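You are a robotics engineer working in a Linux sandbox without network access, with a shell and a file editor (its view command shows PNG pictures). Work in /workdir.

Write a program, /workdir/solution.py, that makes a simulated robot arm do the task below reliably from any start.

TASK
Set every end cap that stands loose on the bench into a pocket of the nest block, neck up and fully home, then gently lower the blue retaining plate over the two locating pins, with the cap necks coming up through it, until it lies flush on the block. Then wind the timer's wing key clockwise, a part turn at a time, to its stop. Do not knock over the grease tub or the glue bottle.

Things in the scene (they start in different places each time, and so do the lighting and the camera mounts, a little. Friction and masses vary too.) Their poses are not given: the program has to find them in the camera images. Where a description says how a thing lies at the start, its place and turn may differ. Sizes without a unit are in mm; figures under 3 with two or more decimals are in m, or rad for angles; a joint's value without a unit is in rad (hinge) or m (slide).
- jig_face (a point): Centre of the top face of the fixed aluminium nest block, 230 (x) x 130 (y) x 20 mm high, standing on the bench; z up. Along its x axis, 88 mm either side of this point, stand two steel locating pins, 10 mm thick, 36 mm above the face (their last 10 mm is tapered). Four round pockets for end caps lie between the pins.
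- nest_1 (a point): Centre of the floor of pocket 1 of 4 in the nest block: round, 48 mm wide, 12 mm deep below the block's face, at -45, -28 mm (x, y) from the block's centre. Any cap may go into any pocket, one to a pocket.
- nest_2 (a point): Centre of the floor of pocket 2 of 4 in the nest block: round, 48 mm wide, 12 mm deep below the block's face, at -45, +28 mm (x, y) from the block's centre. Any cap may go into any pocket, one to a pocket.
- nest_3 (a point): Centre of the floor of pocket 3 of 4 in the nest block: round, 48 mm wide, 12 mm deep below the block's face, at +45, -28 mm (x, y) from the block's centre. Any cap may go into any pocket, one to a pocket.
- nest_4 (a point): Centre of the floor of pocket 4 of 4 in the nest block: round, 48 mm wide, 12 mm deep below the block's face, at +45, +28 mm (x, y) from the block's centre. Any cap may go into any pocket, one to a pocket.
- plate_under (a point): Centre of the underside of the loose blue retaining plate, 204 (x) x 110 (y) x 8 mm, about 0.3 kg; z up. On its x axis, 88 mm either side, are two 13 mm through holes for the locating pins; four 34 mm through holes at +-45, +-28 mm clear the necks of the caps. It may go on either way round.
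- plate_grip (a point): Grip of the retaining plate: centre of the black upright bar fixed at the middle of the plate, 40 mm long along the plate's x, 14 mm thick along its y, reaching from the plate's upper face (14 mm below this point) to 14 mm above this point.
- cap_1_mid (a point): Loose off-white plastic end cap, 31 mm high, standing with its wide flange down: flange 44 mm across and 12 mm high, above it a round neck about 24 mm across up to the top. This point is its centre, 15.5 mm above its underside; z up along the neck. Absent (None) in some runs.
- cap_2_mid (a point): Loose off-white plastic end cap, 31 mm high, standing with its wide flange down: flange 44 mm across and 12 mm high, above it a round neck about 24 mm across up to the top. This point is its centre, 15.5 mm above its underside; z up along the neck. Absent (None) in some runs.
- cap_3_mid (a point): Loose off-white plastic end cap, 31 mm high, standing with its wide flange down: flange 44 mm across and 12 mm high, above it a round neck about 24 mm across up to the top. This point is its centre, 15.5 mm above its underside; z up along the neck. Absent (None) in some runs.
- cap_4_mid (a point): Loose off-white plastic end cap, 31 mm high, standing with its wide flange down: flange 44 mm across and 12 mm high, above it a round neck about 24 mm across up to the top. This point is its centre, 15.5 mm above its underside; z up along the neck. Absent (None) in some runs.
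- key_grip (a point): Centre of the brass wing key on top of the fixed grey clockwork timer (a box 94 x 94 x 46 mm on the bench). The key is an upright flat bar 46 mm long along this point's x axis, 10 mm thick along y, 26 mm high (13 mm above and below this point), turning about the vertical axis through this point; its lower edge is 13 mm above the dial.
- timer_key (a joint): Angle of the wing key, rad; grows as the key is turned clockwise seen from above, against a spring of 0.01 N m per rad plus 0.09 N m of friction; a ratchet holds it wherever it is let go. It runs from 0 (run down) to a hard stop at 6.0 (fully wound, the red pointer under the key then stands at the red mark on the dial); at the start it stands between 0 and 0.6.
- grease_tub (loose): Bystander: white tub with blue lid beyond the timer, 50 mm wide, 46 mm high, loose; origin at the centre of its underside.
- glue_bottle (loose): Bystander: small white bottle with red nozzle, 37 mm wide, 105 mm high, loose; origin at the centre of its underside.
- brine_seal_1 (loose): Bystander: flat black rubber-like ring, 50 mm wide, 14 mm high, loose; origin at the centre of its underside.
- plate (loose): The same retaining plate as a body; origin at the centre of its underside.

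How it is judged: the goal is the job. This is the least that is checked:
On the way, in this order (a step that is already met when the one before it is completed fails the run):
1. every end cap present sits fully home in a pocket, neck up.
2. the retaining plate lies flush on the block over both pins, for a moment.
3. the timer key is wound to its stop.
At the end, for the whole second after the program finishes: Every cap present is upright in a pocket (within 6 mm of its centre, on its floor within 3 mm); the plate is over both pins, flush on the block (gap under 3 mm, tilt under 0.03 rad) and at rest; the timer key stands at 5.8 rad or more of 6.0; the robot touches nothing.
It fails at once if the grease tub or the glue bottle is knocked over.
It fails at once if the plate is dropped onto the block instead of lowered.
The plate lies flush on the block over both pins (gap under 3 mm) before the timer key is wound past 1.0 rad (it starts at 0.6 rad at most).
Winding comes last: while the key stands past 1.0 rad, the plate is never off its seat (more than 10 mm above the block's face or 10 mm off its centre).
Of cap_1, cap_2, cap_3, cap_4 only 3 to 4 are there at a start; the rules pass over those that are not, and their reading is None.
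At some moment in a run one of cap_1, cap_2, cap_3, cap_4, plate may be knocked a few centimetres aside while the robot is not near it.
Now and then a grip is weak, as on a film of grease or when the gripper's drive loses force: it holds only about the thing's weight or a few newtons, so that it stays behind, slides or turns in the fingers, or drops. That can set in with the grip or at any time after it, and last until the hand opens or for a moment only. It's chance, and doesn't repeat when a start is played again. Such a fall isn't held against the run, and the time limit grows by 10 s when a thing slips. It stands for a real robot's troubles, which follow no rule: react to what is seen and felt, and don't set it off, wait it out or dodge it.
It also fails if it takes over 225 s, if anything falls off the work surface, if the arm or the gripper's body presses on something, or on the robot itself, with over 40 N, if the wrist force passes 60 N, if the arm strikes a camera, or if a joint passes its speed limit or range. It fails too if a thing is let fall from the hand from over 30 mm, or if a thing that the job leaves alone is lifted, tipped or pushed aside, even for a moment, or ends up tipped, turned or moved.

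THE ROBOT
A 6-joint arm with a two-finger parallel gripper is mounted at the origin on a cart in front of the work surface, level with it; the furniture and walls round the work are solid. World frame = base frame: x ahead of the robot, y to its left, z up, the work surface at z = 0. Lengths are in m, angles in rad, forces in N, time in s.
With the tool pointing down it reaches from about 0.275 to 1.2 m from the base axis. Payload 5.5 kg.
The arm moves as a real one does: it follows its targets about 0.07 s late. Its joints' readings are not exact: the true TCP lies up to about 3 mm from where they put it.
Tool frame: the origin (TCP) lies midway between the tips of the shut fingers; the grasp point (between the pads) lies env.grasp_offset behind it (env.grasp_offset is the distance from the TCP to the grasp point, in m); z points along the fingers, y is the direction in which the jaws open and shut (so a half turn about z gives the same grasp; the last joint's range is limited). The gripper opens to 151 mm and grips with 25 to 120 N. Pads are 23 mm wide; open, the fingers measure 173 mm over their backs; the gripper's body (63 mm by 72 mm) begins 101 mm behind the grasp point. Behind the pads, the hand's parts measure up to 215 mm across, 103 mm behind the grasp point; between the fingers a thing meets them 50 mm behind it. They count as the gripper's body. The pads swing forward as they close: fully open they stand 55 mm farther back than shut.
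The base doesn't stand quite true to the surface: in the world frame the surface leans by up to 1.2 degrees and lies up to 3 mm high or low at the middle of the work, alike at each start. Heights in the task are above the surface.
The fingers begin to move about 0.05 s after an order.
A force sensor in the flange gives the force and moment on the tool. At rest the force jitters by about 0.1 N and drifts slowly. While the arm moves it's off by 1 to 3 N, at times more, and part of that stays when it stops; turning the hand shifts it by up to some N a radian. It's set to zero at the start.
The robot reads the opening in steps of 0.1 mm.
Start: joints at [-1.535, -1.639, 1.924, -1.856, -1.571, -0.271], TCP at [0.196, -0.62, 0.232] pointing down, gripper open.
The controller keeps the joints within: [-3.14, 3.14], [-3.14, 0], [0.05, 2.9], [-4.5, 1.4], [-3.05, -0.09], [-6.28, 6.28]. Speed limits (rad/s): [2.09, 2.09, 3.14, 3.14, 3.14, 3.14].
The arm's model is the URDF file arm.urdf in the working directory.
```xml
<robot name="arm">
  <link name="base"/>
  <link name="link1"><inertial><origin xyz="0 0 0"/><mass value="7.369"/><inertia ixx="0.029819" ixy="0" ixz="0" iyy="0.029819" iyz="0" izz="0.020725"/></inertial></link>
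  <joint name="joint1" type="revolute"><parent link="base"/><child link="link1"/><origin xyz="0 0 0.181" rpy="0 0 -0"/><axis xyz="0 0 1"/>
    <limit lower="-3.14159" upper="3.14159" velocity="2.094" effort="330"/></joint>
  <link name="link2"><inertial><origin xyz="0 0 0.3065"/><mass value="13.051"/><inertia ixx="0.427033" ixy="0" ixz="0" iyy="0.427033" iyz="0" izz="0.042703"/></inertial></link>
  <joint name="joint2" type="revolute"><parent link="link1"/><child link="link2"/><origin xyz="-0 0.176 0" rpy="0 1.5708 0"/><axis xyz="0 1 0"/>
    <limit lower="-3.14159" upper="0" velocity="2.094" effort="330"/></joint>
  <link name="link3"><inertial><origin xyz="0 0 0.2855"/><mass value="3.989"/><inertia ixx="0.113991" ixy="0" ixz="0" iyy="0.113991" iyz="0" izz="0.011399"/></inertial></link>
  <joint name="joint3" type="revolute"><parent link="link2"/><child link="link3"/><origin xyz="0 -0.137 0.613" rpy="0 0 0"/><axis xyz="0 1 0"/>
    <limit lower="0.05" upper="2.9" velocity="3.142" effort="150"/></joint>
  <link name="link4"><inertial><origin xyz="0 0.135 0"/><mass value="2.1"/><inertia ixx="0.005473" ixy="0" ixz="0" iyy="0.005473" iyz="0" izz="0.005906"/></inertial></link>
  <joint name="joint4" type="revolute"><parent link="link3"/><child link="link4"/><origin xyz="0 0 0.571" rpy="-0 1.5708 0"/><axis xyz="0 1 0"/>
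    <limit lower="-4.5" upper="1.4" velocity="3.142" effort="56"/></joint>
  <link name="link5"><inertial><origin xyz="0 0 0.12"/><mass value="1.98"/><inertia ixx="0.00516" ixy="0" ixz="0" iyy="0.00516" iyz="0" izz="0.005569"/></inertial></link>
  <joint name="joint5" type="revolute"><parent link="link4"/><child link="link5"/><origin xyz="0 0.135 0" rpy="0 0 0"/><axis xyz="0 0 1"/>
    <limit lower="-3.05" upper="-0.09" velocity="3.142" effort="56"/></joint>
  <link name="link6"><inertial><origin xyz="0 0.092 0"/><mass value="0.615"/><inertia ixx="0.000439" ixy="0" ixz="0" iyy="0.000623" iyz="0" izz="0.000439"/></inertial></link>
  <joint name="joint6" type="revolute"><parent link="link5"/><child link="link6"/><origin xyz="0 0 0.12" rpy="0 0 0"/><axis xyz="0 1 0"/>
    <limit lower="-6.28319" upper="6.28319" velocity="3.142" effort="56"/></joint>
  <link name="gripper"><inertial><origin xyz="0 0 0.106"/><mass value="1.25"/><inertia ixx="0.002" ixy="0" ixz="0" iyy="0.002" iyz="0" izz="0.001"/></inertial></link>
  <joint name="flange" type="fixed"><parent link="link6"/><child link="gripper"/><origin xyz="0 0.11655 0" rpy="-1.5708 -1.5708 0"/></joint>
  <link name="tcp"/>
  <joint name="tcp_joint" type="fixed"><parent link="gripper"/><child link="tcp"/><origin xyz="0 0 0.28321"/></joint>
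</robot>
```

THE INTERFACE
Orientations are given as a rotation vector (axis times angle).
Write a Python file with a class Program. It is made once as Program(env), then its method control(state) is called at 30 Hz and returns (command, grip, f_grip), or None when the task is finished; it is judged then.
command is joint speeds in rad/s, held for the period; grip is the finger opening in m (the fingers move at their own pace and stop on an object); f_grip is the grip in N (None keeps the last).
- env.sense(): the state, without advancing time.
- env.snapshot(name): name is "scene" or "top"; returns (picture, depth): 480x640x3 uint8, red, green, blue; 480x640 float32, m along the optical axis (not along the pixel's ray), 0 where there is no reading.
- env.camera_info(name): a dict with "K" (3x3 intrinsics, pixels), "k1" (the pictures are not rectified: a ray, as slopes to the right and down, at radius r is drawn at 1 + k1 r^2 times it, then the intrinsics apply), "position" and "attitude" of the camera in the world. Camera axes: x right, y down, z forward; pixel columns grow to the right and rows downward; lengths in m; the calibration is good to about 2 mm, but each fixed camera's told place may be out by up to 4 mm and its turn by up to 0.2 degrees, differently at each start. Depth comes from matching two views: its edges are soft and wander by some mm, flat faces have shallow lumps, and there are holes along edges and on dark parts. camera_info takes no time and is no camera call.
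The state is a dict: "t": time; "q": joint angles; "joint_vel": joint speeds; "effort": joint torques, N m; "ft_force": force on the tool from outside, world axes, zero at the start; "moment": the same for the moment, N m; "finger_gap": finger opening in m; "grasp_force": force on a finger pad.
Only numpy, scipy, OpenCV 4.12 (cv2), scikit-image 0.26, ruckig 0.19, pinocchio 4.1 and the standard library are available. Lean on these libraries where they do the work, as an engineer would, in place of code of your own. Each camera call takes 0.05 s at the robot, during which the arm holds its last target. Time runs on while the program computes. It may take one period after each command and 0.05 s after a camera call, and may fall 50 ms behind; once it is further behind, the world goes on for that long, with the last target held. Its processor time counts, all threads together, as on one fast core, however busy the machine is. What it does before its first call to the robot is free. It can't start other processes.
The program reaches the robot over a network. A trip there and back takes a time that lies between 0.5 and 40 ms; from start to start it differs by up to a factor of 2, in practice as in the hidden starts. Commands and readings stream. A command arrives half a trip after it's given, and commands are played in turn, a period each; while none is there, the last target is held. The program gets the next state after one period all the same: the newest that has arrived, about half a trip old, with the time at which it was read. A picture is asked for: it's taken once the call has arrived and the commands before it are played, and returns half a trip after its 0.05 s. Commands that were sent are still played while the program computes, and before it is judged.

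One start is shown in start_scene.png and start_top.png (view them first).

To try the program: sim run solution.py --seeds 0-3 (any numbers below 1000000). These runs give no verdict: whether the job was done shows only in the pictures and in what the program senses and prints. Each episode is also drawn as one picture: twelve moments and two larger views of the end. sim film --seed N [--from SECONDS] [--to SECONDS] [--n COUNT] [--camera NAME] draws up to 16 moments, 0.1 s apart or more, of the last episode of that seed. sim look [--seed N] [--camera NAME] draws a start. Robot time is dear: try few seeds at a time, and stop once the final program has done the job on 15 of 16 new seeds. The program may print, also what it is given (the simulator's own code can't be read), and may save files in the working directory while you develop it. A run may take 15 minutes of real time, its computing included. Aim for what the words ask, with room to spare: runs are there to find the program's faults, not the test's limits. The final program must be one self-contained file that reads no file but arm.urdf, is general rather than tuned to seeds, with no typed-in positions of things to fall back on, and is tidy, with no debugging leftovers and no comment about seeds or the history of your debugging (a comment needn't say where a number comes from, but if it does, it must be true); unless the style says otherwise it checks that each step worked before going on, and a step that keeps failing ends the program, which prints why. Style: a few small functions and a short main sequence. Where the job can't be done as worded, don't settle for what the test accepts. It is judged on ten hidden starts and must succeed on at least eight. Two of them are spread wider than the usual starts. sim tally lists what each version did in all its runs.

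View /workdir/start_scene.png

View /workdir/start_top.png

```bash
cd /workdir; ls -la; cat arm.urdf | head -5; sim --help; nproc; which python python3; python3 -c "import matplotlib; print('mpl')"
```

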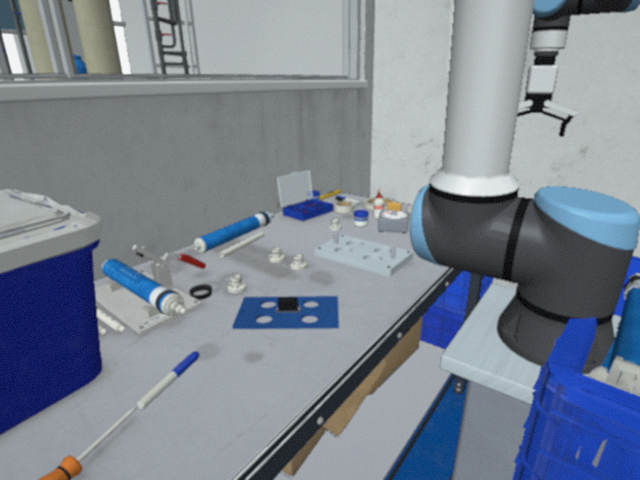

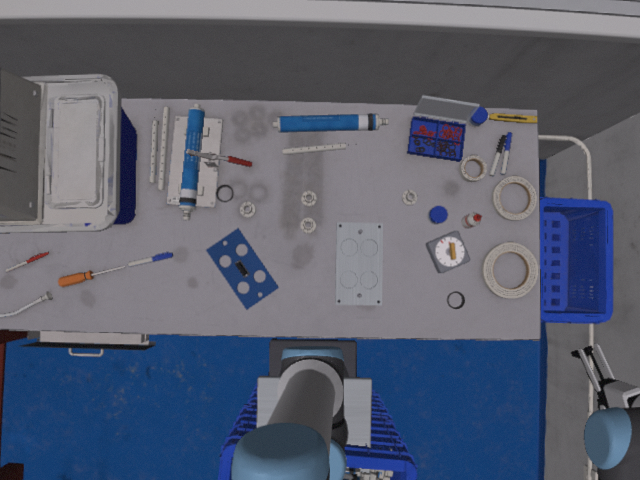

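```text
total 928
drwxr-xr-x  3 agent agent   4096 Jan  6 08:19 .
drwxr-xr-x 23 root  root    4096 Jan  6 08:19 ..
-rw-r--r--  1 agent agent   2863 Jan  1  1970 arm.urdf
drwxr-xr-x  2 agent agent   4096 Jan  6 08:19 pics
-rw-r--r--  1 agent agent 500825 Jan  1  1970 start_scene.png
-rw-r--r--  1 agent agent 428461 Jan  1  1970 start_top.png
<robot name="arm">
  <link name="base"/>
  <link name="link1"><inertial><origin xyz="0 0 0"/><mass value="7.369"/><inertia ixx="0.029819" ixy="0" ixz="0" iyy="0.029819" iyz="0" izz="0.020725"/></inertial></link>
  <joint name="joint1" type="revolute"><parent link="base"/><child link="link1"/><origin xyz="0 0 0.181" rpy="0 0 -0"/><axis xyz="0 0 1"/>
    <limit lower="-3.14159" upper="3.14159" velocity="2.094" effort="330"/></joint>
usage: sim [-h] {run,look,film,tally} ...

positional arguments:
  {run,look,film,tally}

options:
  -h, --help            show this help message and exit
4
/bin/python
/bin/python3
Traceback (most recent call last):
  File "<string>", line 1, in <module>
    import matplotlib; print('mpl')
    ^^^^^^^^^^^^^^^^^
ModuleNotFoundError: No module named 'matplotlib'
```

```bash
cd /workdir; sim run --help; sim look --help; sim film --help; ls pics; mkdir -p data; cat > grab.py <<'E'
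import numpy as np, pickle, time, os
class Program:
    def __init__(s, env):
        s.env=env
    def control(s, st):
        e=s.env; d={'st':st,'go':e.grasp_offset}
        for n in ('top','scene'):
            d[n]=[e.snapshot(n) for _ in range(4)]; d[n+'_info']=e.camera_info(n)
        print(st, e.grasp_offset, d['top_info'], d['scene_info'], e.sense()['t'], [a for a in dir(e) if a[0]!='_'])
        pickle.dump(d,open('data/g%d.pkl'%len(os.listdir('data')),'wb'))
        return None
E
sim run grab.py --seeds 0; ls data
```

```text
usage: sim run [-h] [--seeds SEEDS] [--film] program

positional arguments:
  program

options:
  -h, --help     show this help message and exit
  --seeds SEEDS
  --film
usage: sim look [-h] [--seed SEED] [--camera CAMERA]

options:
  -h, --help       show this help message and exit
  --seed SEED
  --camera CAMERA
usage: sim film [-h] [--seed SEED] [--from START] [--to STOP] [--n N]
                [--camera CAMERA]

options:
  -h, --help       show this help message and exit
  --seed SEED
  --from START
  --to STOP
  --n N
  --camera CAMERA
seed 0: ran (1.71 s)
  peaks (forces smoothed over 0.04 s; joint_speed as a share of its limit): {'wrist_N': 0.04, 'joint_speed': 0.0}
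  printed:
    {'t': 0.0, 'q': array([-1.53500147, -1.63870059,  1.92420281, -1.85629959, -1.57079904,
           -0.27100389]), 'joint_vel': array([ 8.85239862e-04, -7.24660245e-04, -3.03503493e-03, -6.18257475e-04,
           -3.21658161e-03,  2.63589719e-05]), 'effort': array([-5.98923909e-01, -4.05161188e+01, -4.71950780e+01, -4.57611946e+00,
           -4.18239887e-02,  1.58141040e-02]), 'ft_force': array([0., 0., 0.]), 'moment': array([-4.15993141e-05, -5.85315640e-04,  3.54063518e-04]), 'grasp_force': 0.0, 'finger_gap': 0.15079199999999998} 0.018 {'K': array([[499.25448176,   0.        , 321.56721969],
           [  0.        , 499.25448176, 242.94493815],
           [  0.        ,   0.        ,   1.        ]]), 'k1': -0.0685953475663815, 'position': array([0.44288583, 0.01841197, 1.38191925]), 'attitude': array([-2.19000622,  2.18113109, -0.07364804])} {'K': array([[388.90680901,   0.        , 324.19206132],
           [  0.        , 388.90680901, 243.1088295 ],
           [  0.        ,   0.        ,   1.        ]]), 'k1': -0.026867015567891013, 'position': array([-0.02497515,  0.7126218 ,  0.42050657]), 'attitude': array([-0.67835534,  2.23010055, -1.49608184])} 0.4083 ['Unreachable', 'camera_info', 'grasp_offset', 'sense', 'snapshot']
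1 run
g0.pkl
```

```bash
cd /workdir; sim run grab.py --seeds 1-11 | grep -E "seed|position" | cut -c1-250; ls data pics; cat > v.py <<'E'
import pickle,cv2,numpy as np
ims=[]
for i in range(12):
    d=pickle.load(open(f'data/g{i}.pkl','rb'))
    ims.append(d['top'][0][0][80:350,120:560,::-1])
cv2.imwrite('all.png',np.vstack([np.hstack(ims[r*3:r*3+3]) for r in range(4)]))
d=pickle.load(open('data/g0.pkl','rb'))
im=np.mean([a[0] for a in d['top']],0).astype('uint8'); z=d['top'][0][1]
c=lambda a:cv2.resize(a[160:330,190:510],None,fx=4,fy=4,interpolation=cv2.INTER_CUBIC)
zz=cv2.applyColorMap(np.clip((1.42-z)/0.12*255,0,255).astype('uint8'),cv2.COLORMAP_TURBO)
cv2.imwrite('z.png',np.vstack([c(im[...,::-1]),c(zz)]))
E
python v.py
```

View /workdir/all.png

View /workdir/z.png

```text
seed 1: ran (1.77 s, 0.06 s of it while the program computed)
           [  0.        ,   0.        ,   1.        ]]), 'k1': -0.0685953475663815, 'position': array([0.44517364, 0.00697543, 1.37901763]), 'attitude': array([-2.17974483,  2.22239228, -0.05338965])} {'K': array([[388.90680901,   0.        , 324.192
           [  0.        ,   0.        ,   1.        ]]), 'k1': -0.026867015567891013, 'position': array([-0.00973111,  0.73040777,  0.42534694]), 'attitude': array([-0.73933274,  2.21376995, -1.48478782])} 0.4083 ['Unreachable', 'camera_info', 'grasp
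seed 2: ran (1.71 s)
           [  0.        ,   0.        ,   1.        ]]), 'k1': -0.0685953475663815, 'position': array([4.29344324e-01, 3.24747569e-04, 1.40542613e+00]), 'attitude': array([-2.15274256,  2.21673684, -0.06453437])} {'K': array([[388.90680901,   0.     
           [  0.        ,   0.        ,   1.        ]]), 'k1': -0.026867015567891013, 'position': array([-0.02913757,  0.71067753,  0.43102196]), 'attitude': array([-0.73449143,  2.22788255, -1.49115059])} 0.4083 ['Unreachable', 'camera_info', 'grasp
seed 3: ran (1.76 s, 0.05 s of it while the program computed)
           [  0.        ,   0.        ,   1.        ]]), 'k1': -0.0685953475663815, 'position': array([ 4.44887183e-01, -2.11683580e-04,  1.40096679e+00]), 'attitude': array([-2.17762201,  2.20548916, -0.04932021])} {'K': array([[388.90680901,   0.  
           [  0.        ,   0.        ,   1.        ]]), 'k1': -0.026867015567891013, 'position': array([-0.02029039,  0.72188892,  0.43529255]), 'attitude': array([-0.76205945,  2.21592339, -1.50582449])} 0.4083 ['Unreachable', 'camera_info', 'grasp
seed 4: ran (1.72 s)
           [  0.        ,   0.        ,   1.        ]]), 'k1': -0.0685953475663815, 'position': array([0.44668183, 0.00647176, 1.37643626]), 'attitude': array([-2.15196134,  2.2199291 , -0.08279671])} {'K': array([[388.90680901,   0.        , 324.192
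           [  0.        ,   0.        ,   1.        ]]), 'k1': -0.026867015567891013, 'position': array([-0.01423835,  0.73392764,  0.44491362]), 'attitude': array([-0.73724139,  2.24109026, -1.48616923])} 0.4167 ['Unreachable', 'camera_info', 'grasp
seed 5: ran (1.71 s)
           [  0.        ,   0.        ,   1.        ]]), 'k1': -0.0685953475663815, 'position': array([0.41903983, 0.00630439, 1.40688754]), 'attitude': array([-2.16058612,  2.20204427, -0.085367  ])} {'K': array([[388.90680901,   0.        , 324.192
           [  0.        ,   0.        ,   1.        ]]), 'k1': -0.026867015567891013, 'position': array([-0.02096305,  0.73937898,  0.42396161]), 'attitude': array([-0.72177864,  2.18029939, -1.51438593])} 0.4083 ['Unreachable', 'camera_info', 'grasp
seed 6: ran (1.71 s)
           [  0.        ,   0.        ,   1.        ]]), 'k1': -0.0685953475663815, 'position': array([ 0.42786843, -0.01210992,  1.40272966]), 'attitude': array([-2.21135245,  2.15911763, -0.06078494])} {'K': array([[388.90680901,   0.        , 324.
           [  0.        ,   0.        ,   1.        ]]), 'k1': -0.026867015567891013, 'position': array([-0.00820102,  0.73937554,  0.44714143]), 'attitude': array([-0.69501204,  2.22447691, -1.48830529])} 0.4083 ['Unreachable', 'camera_info', 'grasp
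seed 7: ran (1.72 s)
           [  0.        ,   0.        ,   1.        ]]), 'k1': -0.0685953475663815, 'position': array([0.44646342, 0.01827572, 1.37414944]), 'attitude': array([-2.19315102,  2.22684421, -0.08053711])} {'K': array([[388.90680901,   0.        , 324.192
           [  0.        ,   0.        ,   1.        ]]), 'k1': -0.026867015567891013, 'position': array([-0.0376297 ,  0.71758846,  0.41991462]), 'attitude': array([-0.71765865,  2.17626763, -1.51999292])} 0.4167 ['Unreachable', 'camera_info', 'grasp
seed 8: ran (1.71 s)
           [  0.        ,   0.        ,   1.        ]]), 'k1': -0.0685953475663815, 'position': array([0.41947068, 0.01401858, 1.39607021]), 'attitude': array([-2.15611314,  2.21492283, -0.10126395])} {'K': array([[388.90680901,   0.        , 324.192
           [  0.        ,   0.        ,   1.        ]]), 'k1': -0.026867015567891013, 'position': array([-0.04161309,  0.72844105,  0.44269299]), 'attitude': array([-0.7702588 ,  2.18886372, -1.50733901])} 0.4083 ['Unreachable', 'camera_info', 'grasp
seed 9: ran (1.72 s)
           [  0.        ,   0.        ,   1.        ]]), 'k1': -0.0685953475663815, 'position': array([4.14641921e-01, 2.73193635e-04, 1.40377021e+00]), 'attitude': array([-2.18494214,  2.16065698, -0.0697821 ])} {'K': array([[388.90680901,   0.     
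           [  0.        ,   0.        ,   1.        ]]), 'k1': -0.026867015567891013, 'position': array([-0.02660575,  0.74338427,  0.42152981]), 'attitude': array([-0.67716575,  2.21275593, -1.54534697])} 0.4167 ['Unreachable', 'camera_info', 'grasp
seed 10: ran (1.71 s)
           [  0.        ,   0.        ,   1.        ]]), 'k1': -0.0685953475663815, 'position': array([0.43281262, 0.00339616, 1.40880473]), 'attitude': array([-2.16332242,  2.22655251, -0.08090701])} {'K': array([[388.90680901,   0.        , 324.192
           [  0.        ,   0.        ,   1.        ]]), 'k1': -0.026867015567891013, 'position': array([-0.03810443,  0.73196528,  0.41980748]), 'attitude': array([-0.77631821,  2.19568719, -1.51437286])} 0.4083 ['Unreachable', 'camera_info', 'grasp
seed 11: ran (1.71 s)
           [  0.        ,   0.        ,   1.        ]]), 'k1': -0.0685953475663815, 'position': array([0.42279291, 0.00459156, 1.37582831]), 'attitude': array([-2.18519595,  2.16452894, -0.0912926 ])} {'K': array([[388.90680901,   0.        , 324.192
           [  0.        ,   0.        ,   1.        ]]), 'k1': -0.026867015567891013, 'position': array([-0.03760109,  0.73575499,  0.44285802]), 'attitude': array([-0.77270429,  2.21945816, -1.49280161])} 0.4083 ['Unreachable', 'camera_info', 'grasp
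data:
g0.pkl
g1.pkl
g10.pkl
g11.pkl
g2.pkl
g3.pkl
g4.pkl
g5.pkl
g6.pkl
g7.pkl
g8.pkl
g9.pkl

pics:
```

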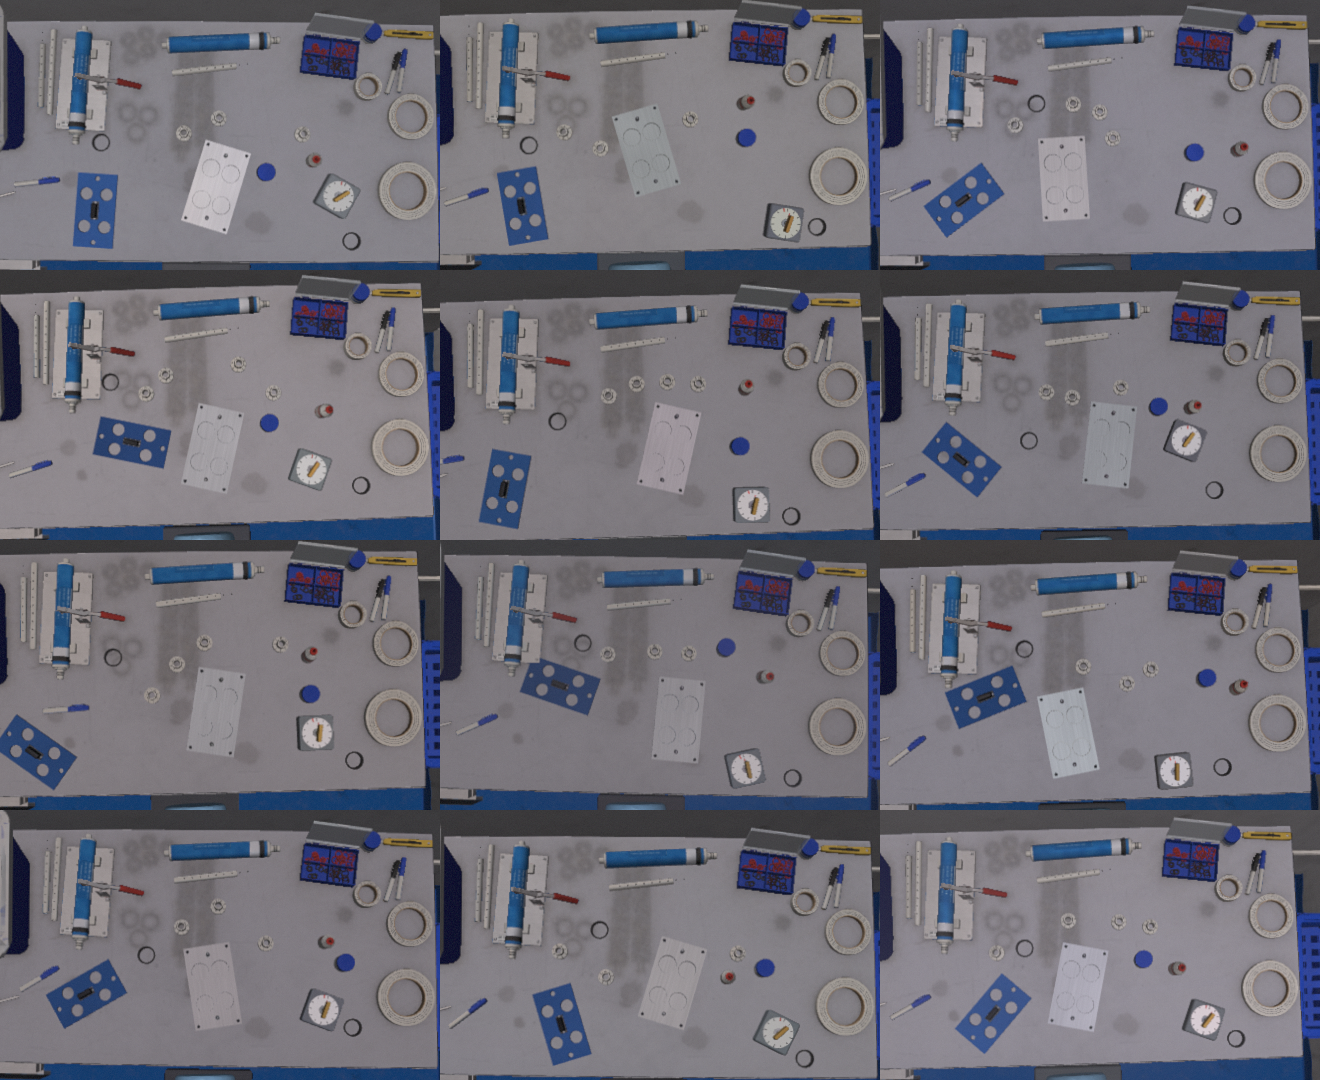

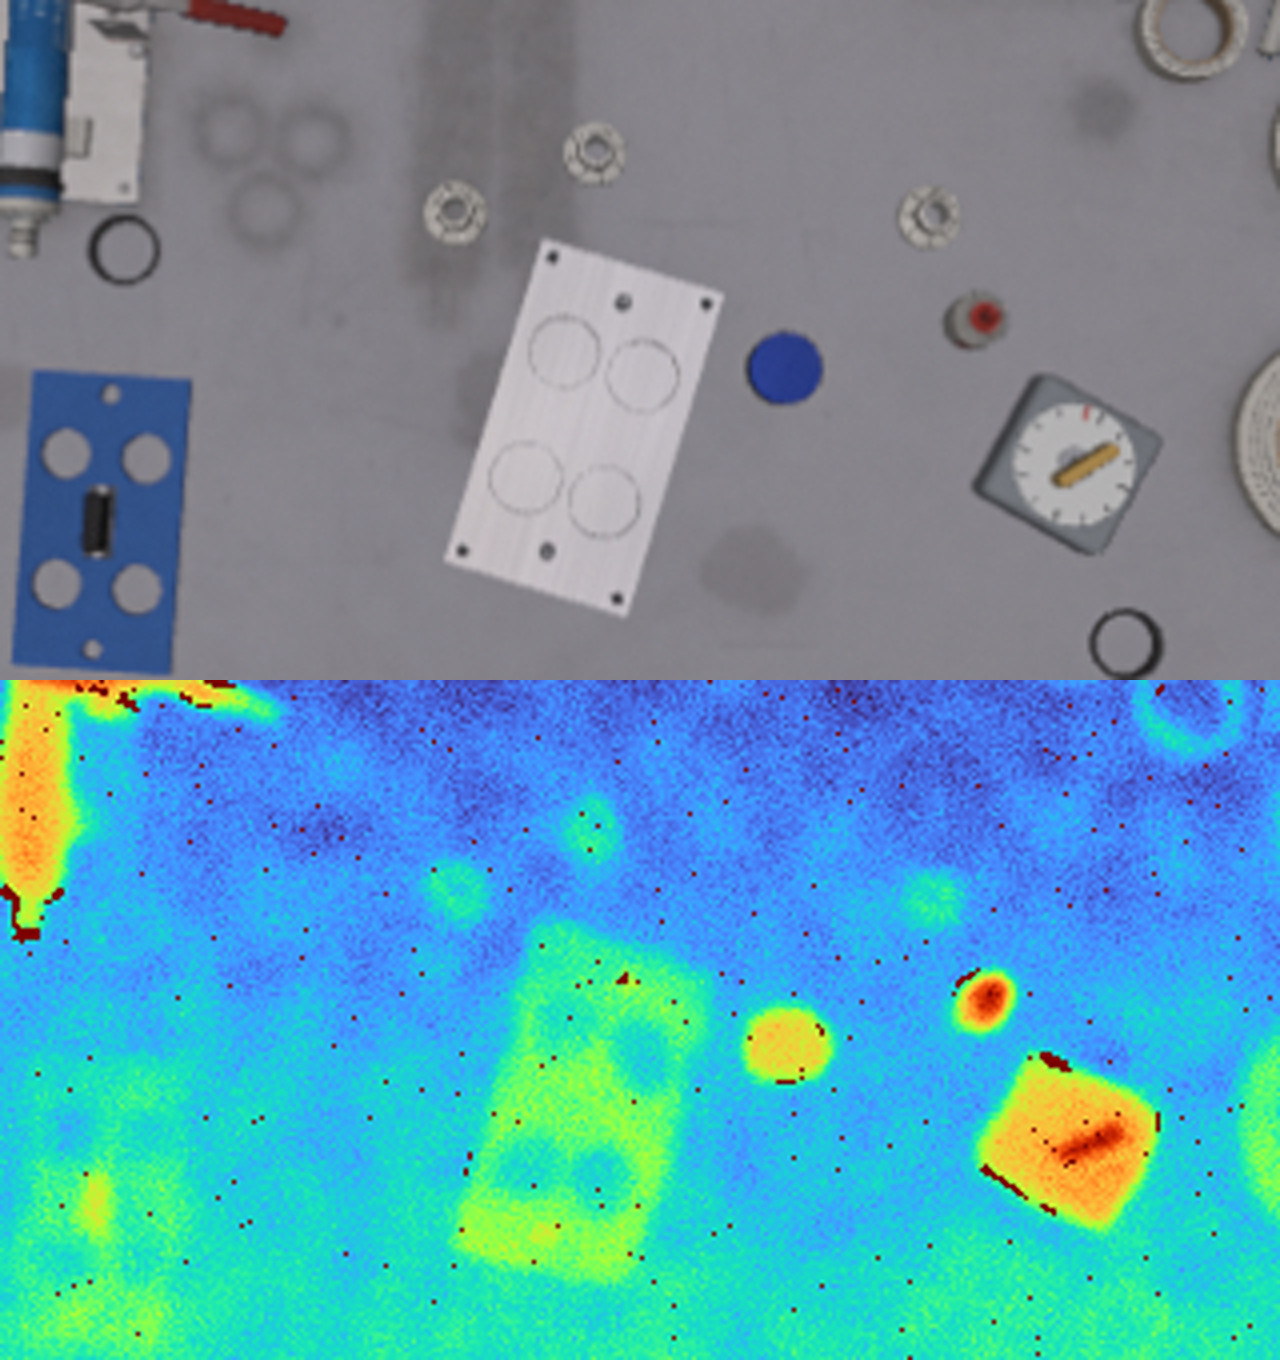

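```bash
cd /workdir; cat > v.py <<'E'
import pickle,cv2,numpy as np
from scipy.spatial.transform import Rotation as Ro
def cloud(info,z):
    K=info['K'];v,u=np.mgrid[:480,:640];d=np.dstack([(u-K[0,2])/K[0,0],(v-K[1,2])/K[1,1]]);r=d.copy()
    for _ in range(6): r=d/(1+info['k1']*(r**2).sum(-1,keepdims=True))
    return np.dstack([r,np.ones((480,640))])*z[...,None]@Ro.from_rotvec(info['attitude']).as_matrix().T+info['position']
hs=[];rows=[]
for i in range(12):
  d=pickle.load(open(f'data/g{i}.pkl','rb'))
  for cam in ('top','scene'):
    z=np.median([a[1] for a in d[cam]],0);P=cloud(d[cam+'_info'],z)
    m=(z>0)&(P[...,0]>.28)&(P[...,0]<.8)&(abs(P[...,1])<.5)&(abs(P[...,2])<.03)
    p=P[m];A=np.c_[p[:,0]-.5,p[:,1],np.ones(len(p))];k=np.ones(len(p),bool)
    for t in (.01,.006,.004,.004,.004):
        c=np.linalg.lstsq(A[k],p[k,2],rcond=None)[0];k=abs(A@c-p[:,2])<t
    print(i,cam,np.round(c*1000,1),np.std((A@c-p[:,2])[k]).round(4),end=' | ')
    if cam=='top':
        h=P[...,2]-(P[...,0]-.5)*c[0]-P[...,1]*c[1]-c[2]
        hs.append(cv2.applyColorMap(np.clip((h+.01)/.05*255,0,255).astype('uint8'),cv2.COLORMAP_TURBO)[80:350,120:560])
        im=np.mean([a[0] for a in d['top']],0);f=im.astype('f4')
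        y=cv2.GaussianBlur(((f[...,0]+f[...,1])/2-f[...,2])*(h>.06)*(P[...,0]<.6)*(P[...,0]>.25)*(h<.095),(0,0),2);v,u=np.unravel_index(y.argmax(),y.shape)
        rows.append(cv2.resize(im[v-24:v+24,u-24:u+24,::-1].astype('uint8'),None,fx=6,fy=6,interpolation=cv2.INTER_CUBIC))
  print(np.std(d['top'][0][0].astype(float)-d['top'][1][0]).round(2), np.median(abs(d['top'][0][1]-d['top'][1][1])))
cv2.imwrite('all.png',np.vstack([np.hstack(hs[r*3:r*3+3]) for r in range(4)]))
cv2.imwrite('z.png',np.vstack([np.hstack(rows[r*4:r*4+4]) for r in range(3)]))
E
python v.py
```

View /workdir/all.png

View /workdir/z.png

```text
0 top [14.4  3.6 -7.1] 0.002 | 0 scene [10.5  8.2 -6.1] 0.0015 | 2.17 0.0039518476
1 top [13.7  6.6 -4.2] 0.002 | 1 scene [15.8  8.  -8.2] 0.0016 | 2.27 0.003930211
2 top [14.7  2.1 -1. ] 0.002 | 2 scene [15.5  2.4 -1.1] 0.0016 | 2.24 0.003995031
3 top [17.4  6.2 -0.1] 0.002 | 3 scene [14.6  8.1 -4.9] 0.0016 | 2.21 0.0039975643
4 top [13.4  5.2 -3.3] 0.002 | 4 scene [10.5  3.1 -0.4] 0.0016 | 2.26 0.0038101673
5 top [15.4  4.6 -7.7] 0.0021 | 5 scene [12.4  2.4  1.1] 0.0017 | 2.31 0.0039135814
6 top [16.5  3.3 -0.5] 0.002 | 6 scene [12.   6.  -3.5] 0.0017 | 2.3 0.003934264
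7 top [16.4  3.3  0.1] 0.002 | 7 scene [15.9  4.7  2.5] 0.0016 | 2.23 0.0039453506
8 top [13.9  3.   0.2] 0.002 | 8 scene [15.6  3.4 -0.2] 0.0016 | 2.25 0.0038824081
9 top [15.5  2.9  1.3] 0.002 | 9 scene [15.4  8.  -4.8] 0.0016 | 2.28 0.0038936138
10 top [ 11.3   3.5 -13.6] 0.002 | 10 scene [10.9  3.8 -2.2] 0.0016 | 2.22 0.0038544536
11 top [11.3  6.5 -5.9] 0.002 | 11 scene [14.4  6.  -2.5] 0.0016 | 2.08 0.0039687753
```

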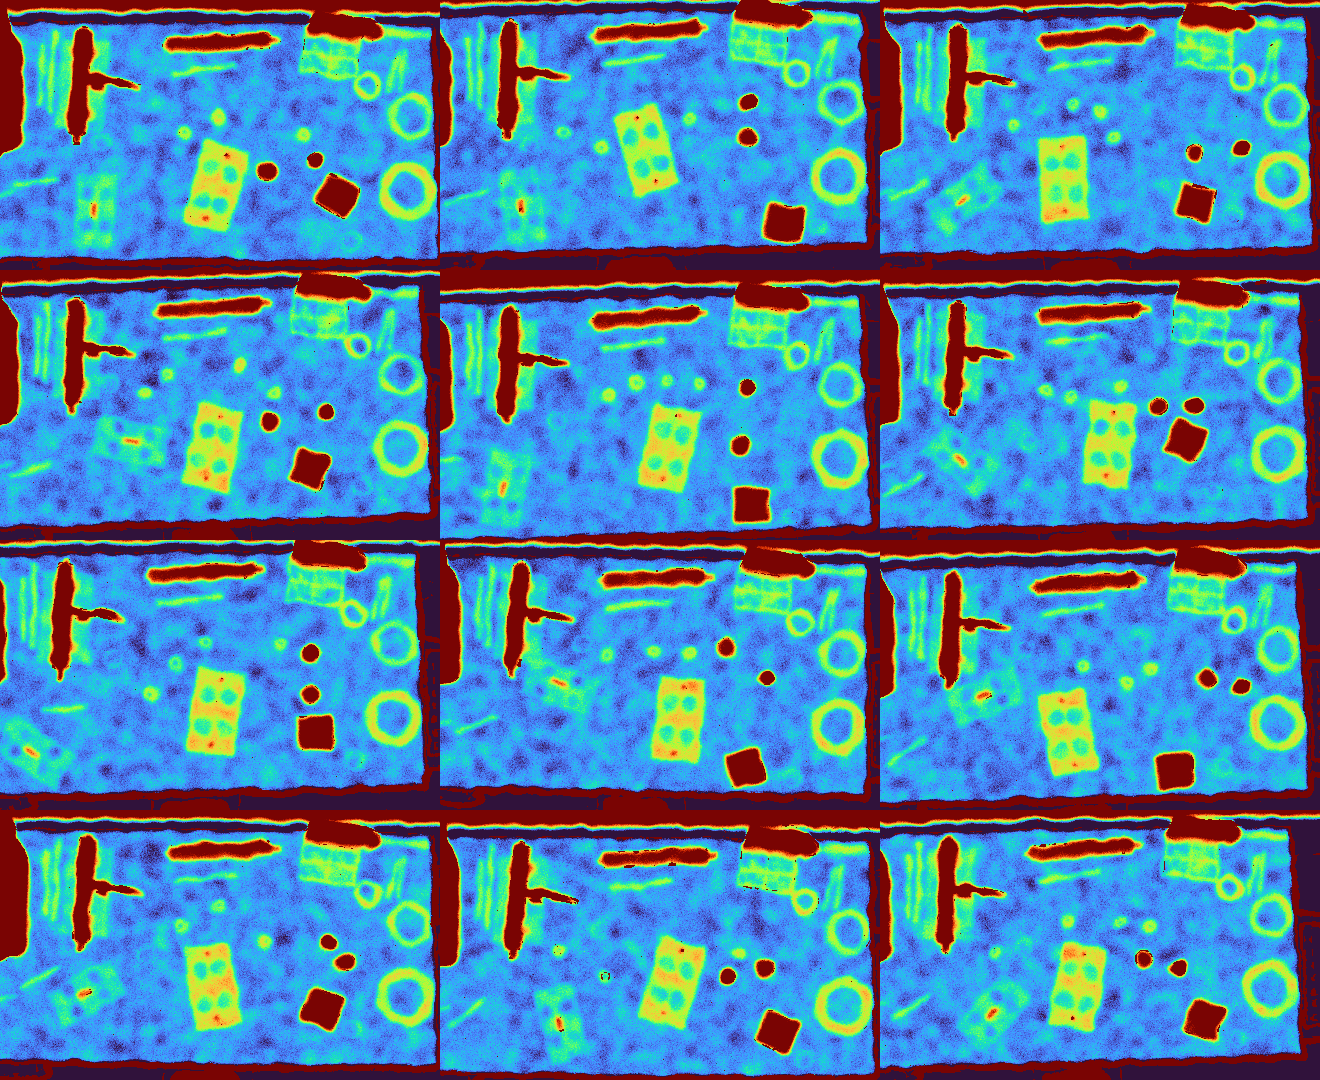

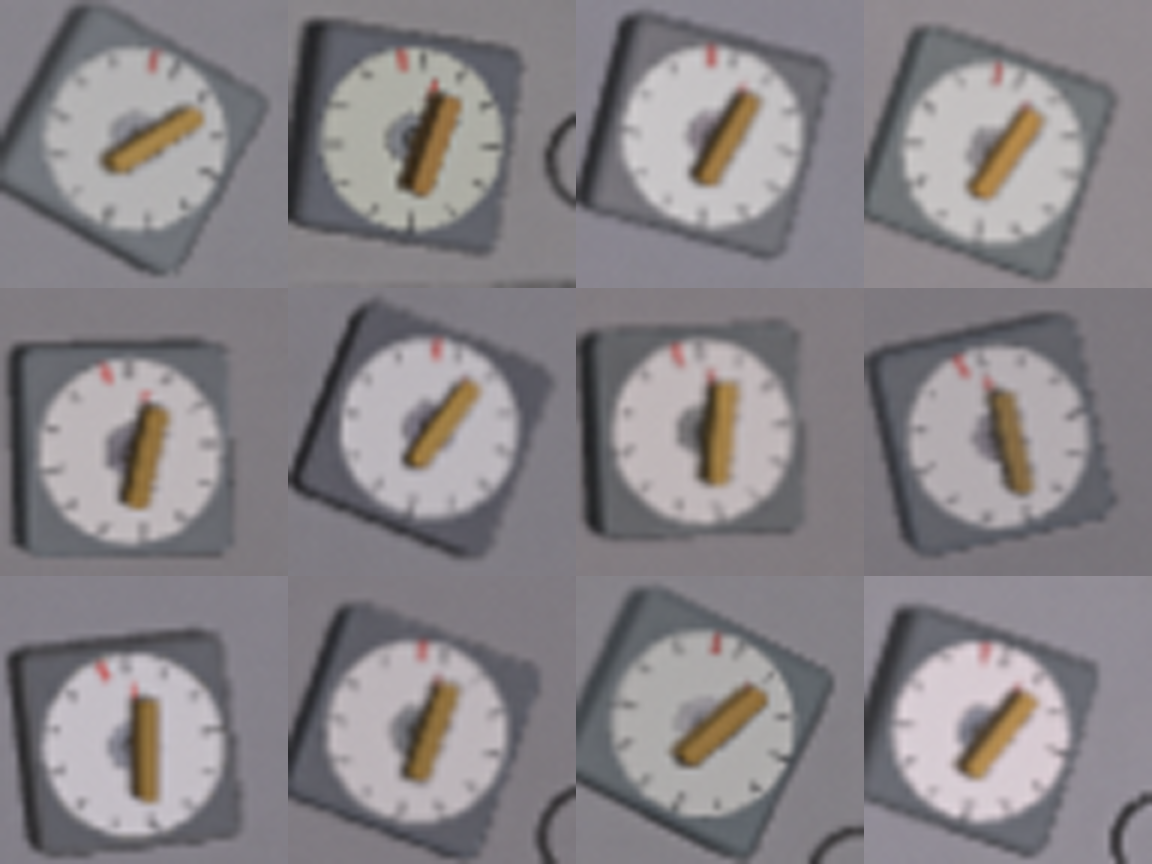

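```bash
cd /workdir; cat > v2.py <<'E'
import pickle,cv2,numpy as np
rows=[];r2=[]
for i,(y0,x0) in zip((1,4,7,9,10,2),[(180,230),(175,270),(175,250),(165,280),(200,225),(170,235)]):
  d=pickle.load(open(f'data/g{i}.pkl','rb'))
  f=np.mean([a[0] for a in d['top']],0)[y0:y0+70,x0:x0+160].astype('f4')
  b=np.median(f.reshape(-1,3),0);n=f/b
  cr=(n[...,0]+n[...,1])/2-n[...,2]
  print(b,cr.max(),n.max())
  u=lambda a:cv2.resize(np.clip(a,0,255).astype('uint8'),None,fx=4,fy=4,interpolation=cv2.INTER_CUBIC)
  rows.append(np.hstack([u(n[...,::-1]*150),u(np.dstack([cr*1000+80]*3))]))
cv2.imwrite('z.png',np.vstack(rows))
d=pickle.load(open(f'data/g4.pkl','rb'))
cv2.imwrite('all.png',cv2.resize(d['scene'][0][0][170:370,170:470,::-1],None,fx=4,fy=4,interpolation=cv2.INTER_CUBIC))
E
python v2.py
```

View /workdir/z.png

View /workdir/all.png

```text
[135.   131.75 135.  ] 0.0969007 1.2259259
[127.5  123.25 128.  ] 0.38482213 1.2901961
[121.25 116.75 121.75] 0.096743464 1.2536082
[127.25 122.25 128.25] 0.10083461 1.2278979
[130.5 126.5 132. ] 0.10280275 1.2911878
[134.   131.   139.75] 0.12311673 1.3227612
```

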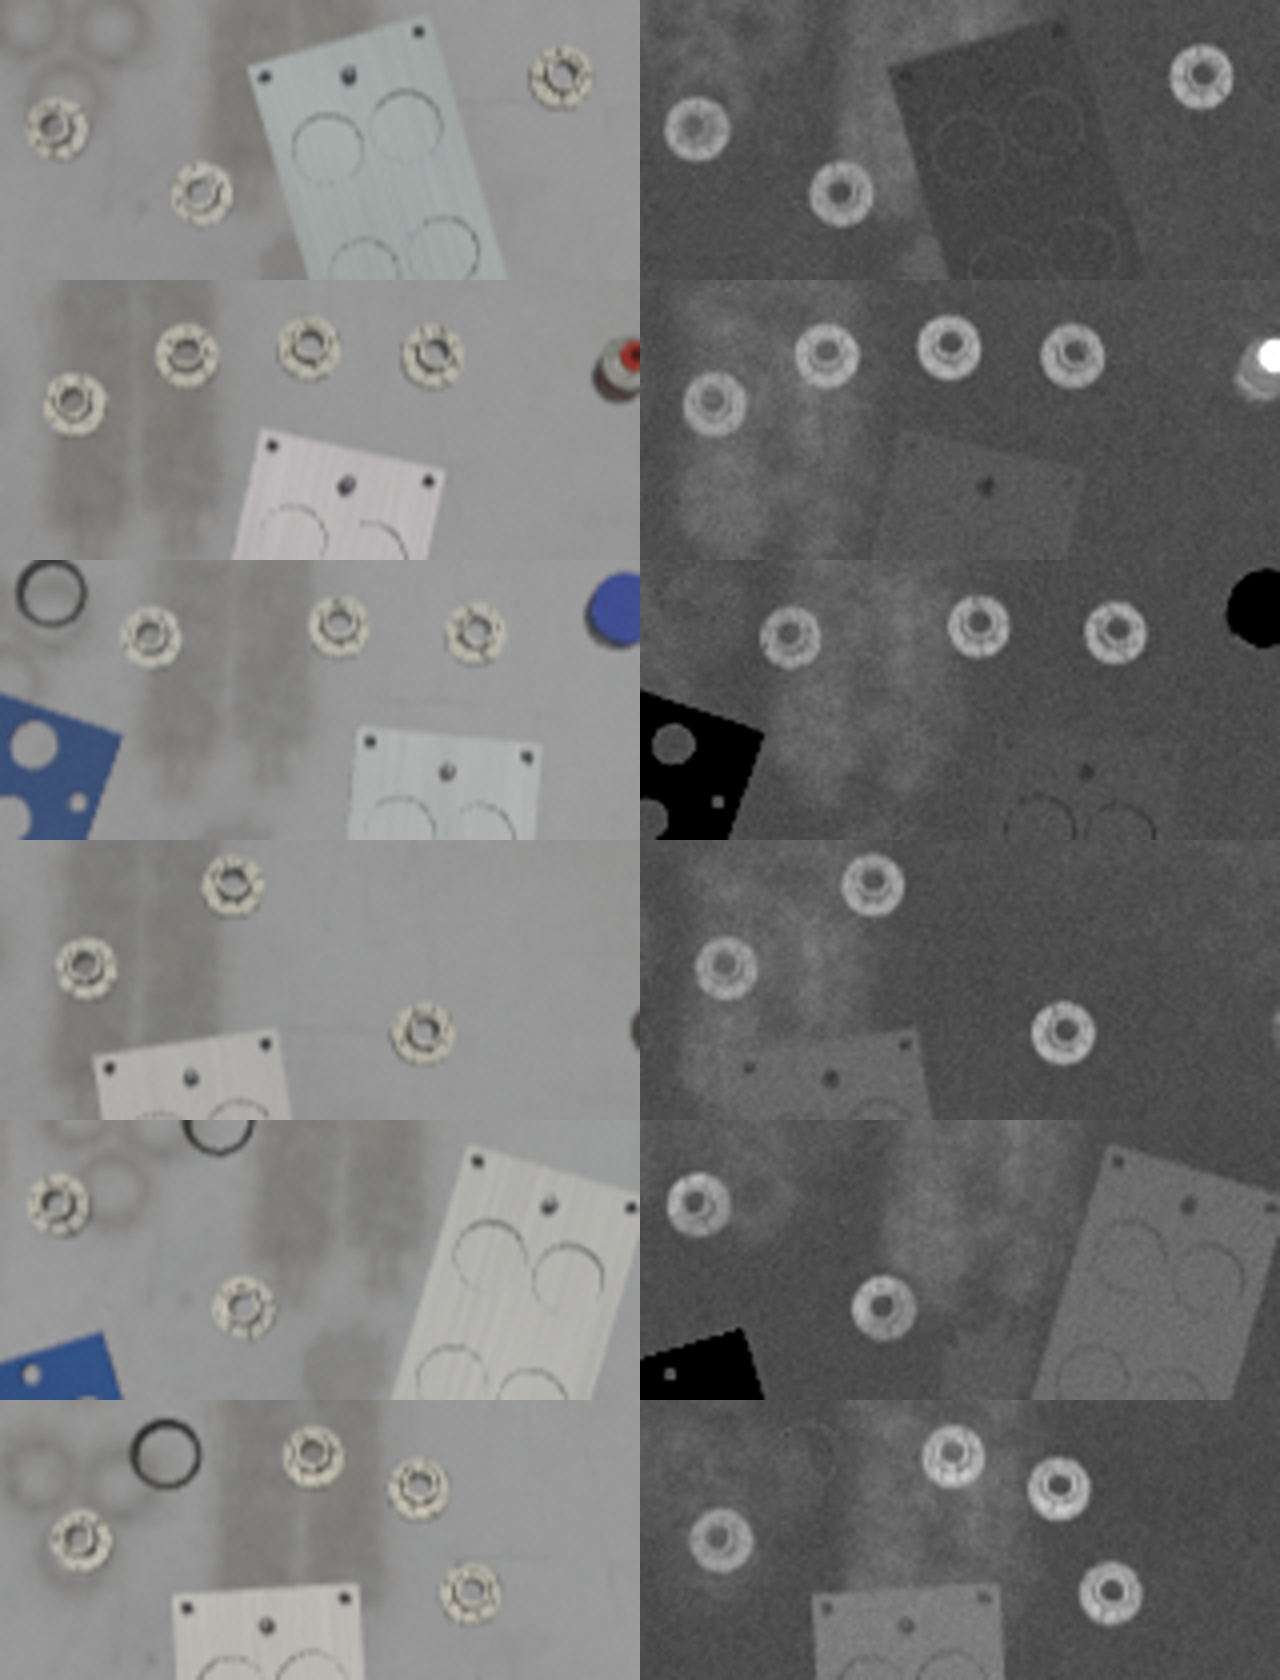

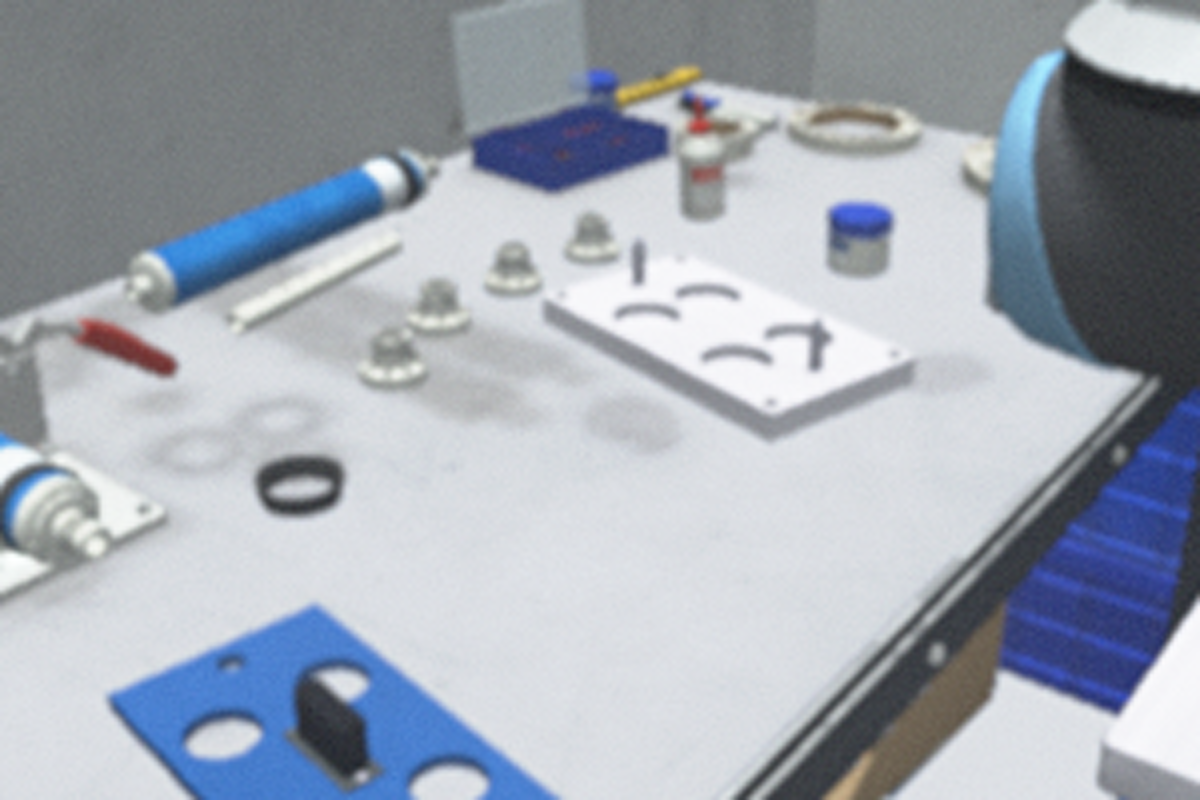

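```bash
cd /workdir; cat > base.py <<'E'
import cv2
import numpy as np
import pinocchio as pin
from scipy.spatial.transform import Rotation

cv2.setNumThreads(1)
DT = 1 / 30
MM = 1e-3
WORK_CENTRE, WORK_HALF = (0.55, 0.0), (0.36, 0.70)
POCKETS = np.array([(-45, -28), (-45, 28), (45, -28), (45, 28)]) * MM
PIN_X = 88 * MM
FACE_Z = 20*MM

def turn(yaw):
    return np.array([[np.cos(yaw), -np.sin(yaw)], [np.sin(yaw), np.cos(yaw)]])

def wrap(angle, period):
    return (angle + period / 2) % period - period / 2

def disc(x, y, radius):
    return np.clip(0.5 + (radius - np.hypot(x, y)) / 3, 0, 1)

def box(x, y, length, width):
    return np.clip(0.5 + np.minimum(length / 2 - abs(x), width / 2 - abs(y)) / 3, 0, 1)

def block_shape(x, y):
    return box(x, y, 230, 130) - 0.6 * disc(abs(x) - 45, abs(y) - 28, 24)

def screws_shape(x, y):
    return disc(abs(x) - 105, abs(y) - 55, 4)

def plate_shape(x, y):
    return (box(x, y, 204, 110) - disc(abs(x) - 45, abs(y) - 28, 17)
            - disc(abs(x) - 88, y, 6.5) - box(x, y, 46, 18))

def cap_shape(x, y):
    return disc(x, y, 22) - 0.6 * disc(x, y, 7)

def dial_shape(x, y):
    return disc(x, y, 40)

def key_shape(x, y):
    return box(x, y, 46, 11)

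class Camera:
    def __init__(self, env):
        self.env = env
        info = env.camera_info("top")
        self.K, self.k1 = info["K"], info["k1"]
        pixels = np.mgrid[:640, :480].T.reshape(-1, 1, 2).astype(np.float32)
        slopes = cv2.undistortPoints(pixels, self.K, np.array([self.k1, 0, 0, 0])).reshape(480, 640, 2)
        rot = Rotation.from_rotvec(info["attitude"]).as_matrix()
        rays = np.dstack([slopes, np.ones((480, 640))]) @ rot.T
        rgb, depth = self.expose(4)
        points = rays * depth[..., None] + info["position"]
        near = (abs(points - (*WORK_CENTRE, 0)) < (*WORK_HALF, 0.03)).all(-1)
        A, z = np.c_[points[near][:, :2] - WORK_CENTRE, np.ones(near.sum())], points[near][:, 2]
        plane = np.array([0, 0, np.median(z)])
        for band in np.array([12, 8, 5, 4, 4, 4]) * MM:
            flat = abs(A @ plane - z) < band
            plane = np.linalg.lstsq(A[flat], z[flat], rcond=None)[0]
        self.plane=plane
        self.tilt = Rotation.from_rotvec([plane[1], -plane[0], 0]).as_matrix()
        self.rot = self.tilt.T @ rot
        self.drop = (rays @ self.tilt)[..., 2].astype(np.float32)
        self.elevation = ((info["position"] - (*WORK_CENTRE, plane[2])) @ self.tilt)[2]
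        self.bench_z = (np.array([*WORK_CENTRE, 0]) @ self.tilt)[2]
        self.position = info["position"] @ self.tilt - (0, 0, self.bench_z)
        self.white = np.median(rgb[near][flat], axis=0)

    def expose(self, count):
        shots = [self.env.snapshot("top") for _ in range(count)]
        rgb = sum(picture.astype(np.float32) for picture, _ in shots) / count
        total = cv2.blur(sum(depth for _, depth in shots), (3, 3))
        seen = cv2.blur(sum((depth > 0).astype(np.float32) for _, depth in shots), (3, 3))
        return rgb, np.where(seen > 0.05, total / np.maximum(seen, 0.05), np.nan)

    def look(self):
        rgb, depth = self.expose(3)
        r, g, b = cv2.split(rgb / self.white)
        grey = (r + g + b) / 3
        self.maps = {
            "height": np.nan_to_num(self.elevation + self.drop * depth).astype(np.float32),
            "dark": cv2.morphologyEx(grey, cv2.MORPH_BLACKHAT, np.ones((7, 7))),
            "cream": np.clip((r + g) / 2 - b, -0.03, 0.15),
            "blue": np.clip(b - r, 0, 0.4),
            "brass": np.clip(np.minimum(r, g) - b, 0.1, 0.4),
            "red": r - g,
            "bright": np.clip(np.maximum(r, g), 0.8, 1.2),
        }

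    def sample(self, name, xy, z):
        offset = np.concatenate([xy - self.position[:2], np.full_like(xy[..., :1], z - self.position[2])], -1)
        ray = offset @ self.rot
        slope = ray[..., :2] / ray[..., 2:]
        slope *= 1 + self.k1 * (slope ** 2).sum(-1, keepdims=True)
        pixels = (slope * self.K[0, 0] + self.K[:2, 2]).astype(np.float32)
        return cv2.remap(self.maps[name], pixels, None, cv2.INTER_LINEAR, borderMode=cv2.BORDER_REPLICATE)

def grid(half, step, yaw=0.0):
    nx, ny = (int(round(h / step)) for h in half)
    return np.mgrid[-nx:nx + 1, -ny:ny + 1].transpose(1, 2, 0) * step @ turn(yaw).T

def draw(shape, points):
    return shape(points[..., 0] / MM, points[..., 1] / MM).astype(np.float32)

def search(cam, name, z, shape, half, yaws=(0,), centre=WORK_CENTRE, span=WORK_HALF, step=4 * MM):
    """Scores"""
    reach = [np.hypot(*half)] * 2 if len(yaws) > 1 else half
    places = centre + grid(span, step)
    pad = np.array(grid(reach, step).shape[:2]) // 2 * step
    area = cam.sample(name, centre + grid(np.round(np.array(span) / step) * step + pad, step), z)
    scores = np.array([cv2.matchTemplate(area, draw(shape, grid(reach, step, -yaw)), cv2.TM_CCOEFF_NORMED) for yaw in yaws])
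    return scores, places

E
cat > t1.py <<'E'
from base import *
import pickle,time
class Env:
    def __init__(s,i): s.d=pickle.load(open(f'data/g{i}.pkl','rb'));s.k=0
    def camera_info(s,n): return s.d[n+'_info']
    def snapshot(s,n): s.k+=1; return s.d[n][s.k%4]
if __name__=='__main__':
 ims=[]
 for i in range(12):
    c=Camera(Env(i));c.look();t=time.time();yaws=np.arange(0,np.pi,.08)
    c.maps['height']=np.clip(c.maps['height'],0,.03)
    s,p=search(c,'height',.02,block_shape,(.12,.07),yaws,step=.006)
    k,a,b=np.unravel_index(s.argmax(),s.shape);print(i,c.plane.round(4),s.max(),p[a,b],yaws[k],time.time()-t)
    im=c.sample('dark',p[a,b]+grid((.13,.08),.001,yaws[k]),.02)
    n,l,st,ce=cv2.connectedComponentsWithStats((im>.25).astype('uint8'))
    ce=ce[1:];ce=ce[(abs(ce[:,0]-80)>40)&(abs(ce[:,1]-130)>90)];print(np.round(np.sort([np.linalg.norm(u-v) for u in ce for v in ce])[4::2],1))
    ims.append(np.clip(im*500,0,255))
 cv2.imwrite('z.png',np.vstack([np.hstack(ims[:6]),np.hstack(ims[6:])]))
E
python t1.py
```

View /workdir/z.png

```text
0 [ 0.0152  0.0037 -0.0065] 0.8372412 [ 0.472 -0.018] 2.88 0.05796098709106445
[110.  110.  209.6 209.9 236.8 236.8]
1 [ 0.0127  0.0056 -0.0039] 0.8885671 [ 0.544 -0.012] 0.24 0.05793905258178711
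[109.5 109.9 209.2 209.7 236.4 236.5]
2 [ 0.0147  0.0013 -0.0005] 0.9215435 [0.478 0.06 ] 0.0 0.05488300323486328
[109.7 109.7 209.9 209.9 236.7 236.9]
3 [0.0161 0.0055 0.0007] 0.8984857 [ 0.478 -0.018] 2.88 0.05615854263305664
[110.  110.2 210.  210.1 236.9 237.4]
4 [ 0.0131  0.005  -0.0028] 0.9387669 [ 0.502 -0.072] 2.88 0.0570521354675293
[109.6 109.8 209.1 209.2 236.  236.3]
5 [ 0.0142  0.0043 -0.0072] 0.8193029 [ 0.496 -0.066] 3.04 0.05502748489379883
[109.7 110.3 209.5 209.6 236.5 236.7]
6 [0.0169 0.0026 0.0002] 0.93422616 [ 0.484 -0.054] 2.96 0.054900169372558594
[109.5 109.6 209.2 209.4 236.2 236.3]
7 [0.0162 0.0027 0.0008] 0.91032404 [ 0.472 -0.102] 3.04 0.05619096755981445
[109.5 110.  209.9 209.9 236.8 237. ]
8 [0.0132 0.0021 0.0007] 0.9356645 [0.454 0.036] 0.16 0.055864572525024414
[110.1 110.3 209.8 210.  237.  237.1]
9 [0.0158 0.0026 0.002 ] 0.9236481 [ 0.49  -0.006] 0.16 0.057149648666381836
[110.  110.5 209.6 209.9 236.9 237. ]
10 [ 0.0106  0.0032 -0.0132] 0.894907 [ 0.52  -0.072] 2.88 0.05561184883117676
[109.7 109.8 209.2 209.4 236.2 236.4]
11 [ 0.0121  0.0061 -0.0054] 0.9233629 [0.484 0.   ] 2.96 0.057543039321899414
[109.6 109.6 209.  209.8 236.2 236.5]
[ WARN:0@3.105] global loadsave.cpp:1063 imwrite_ Unsupported depth image for selected encoder is fallbacked to CV_8U.
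```

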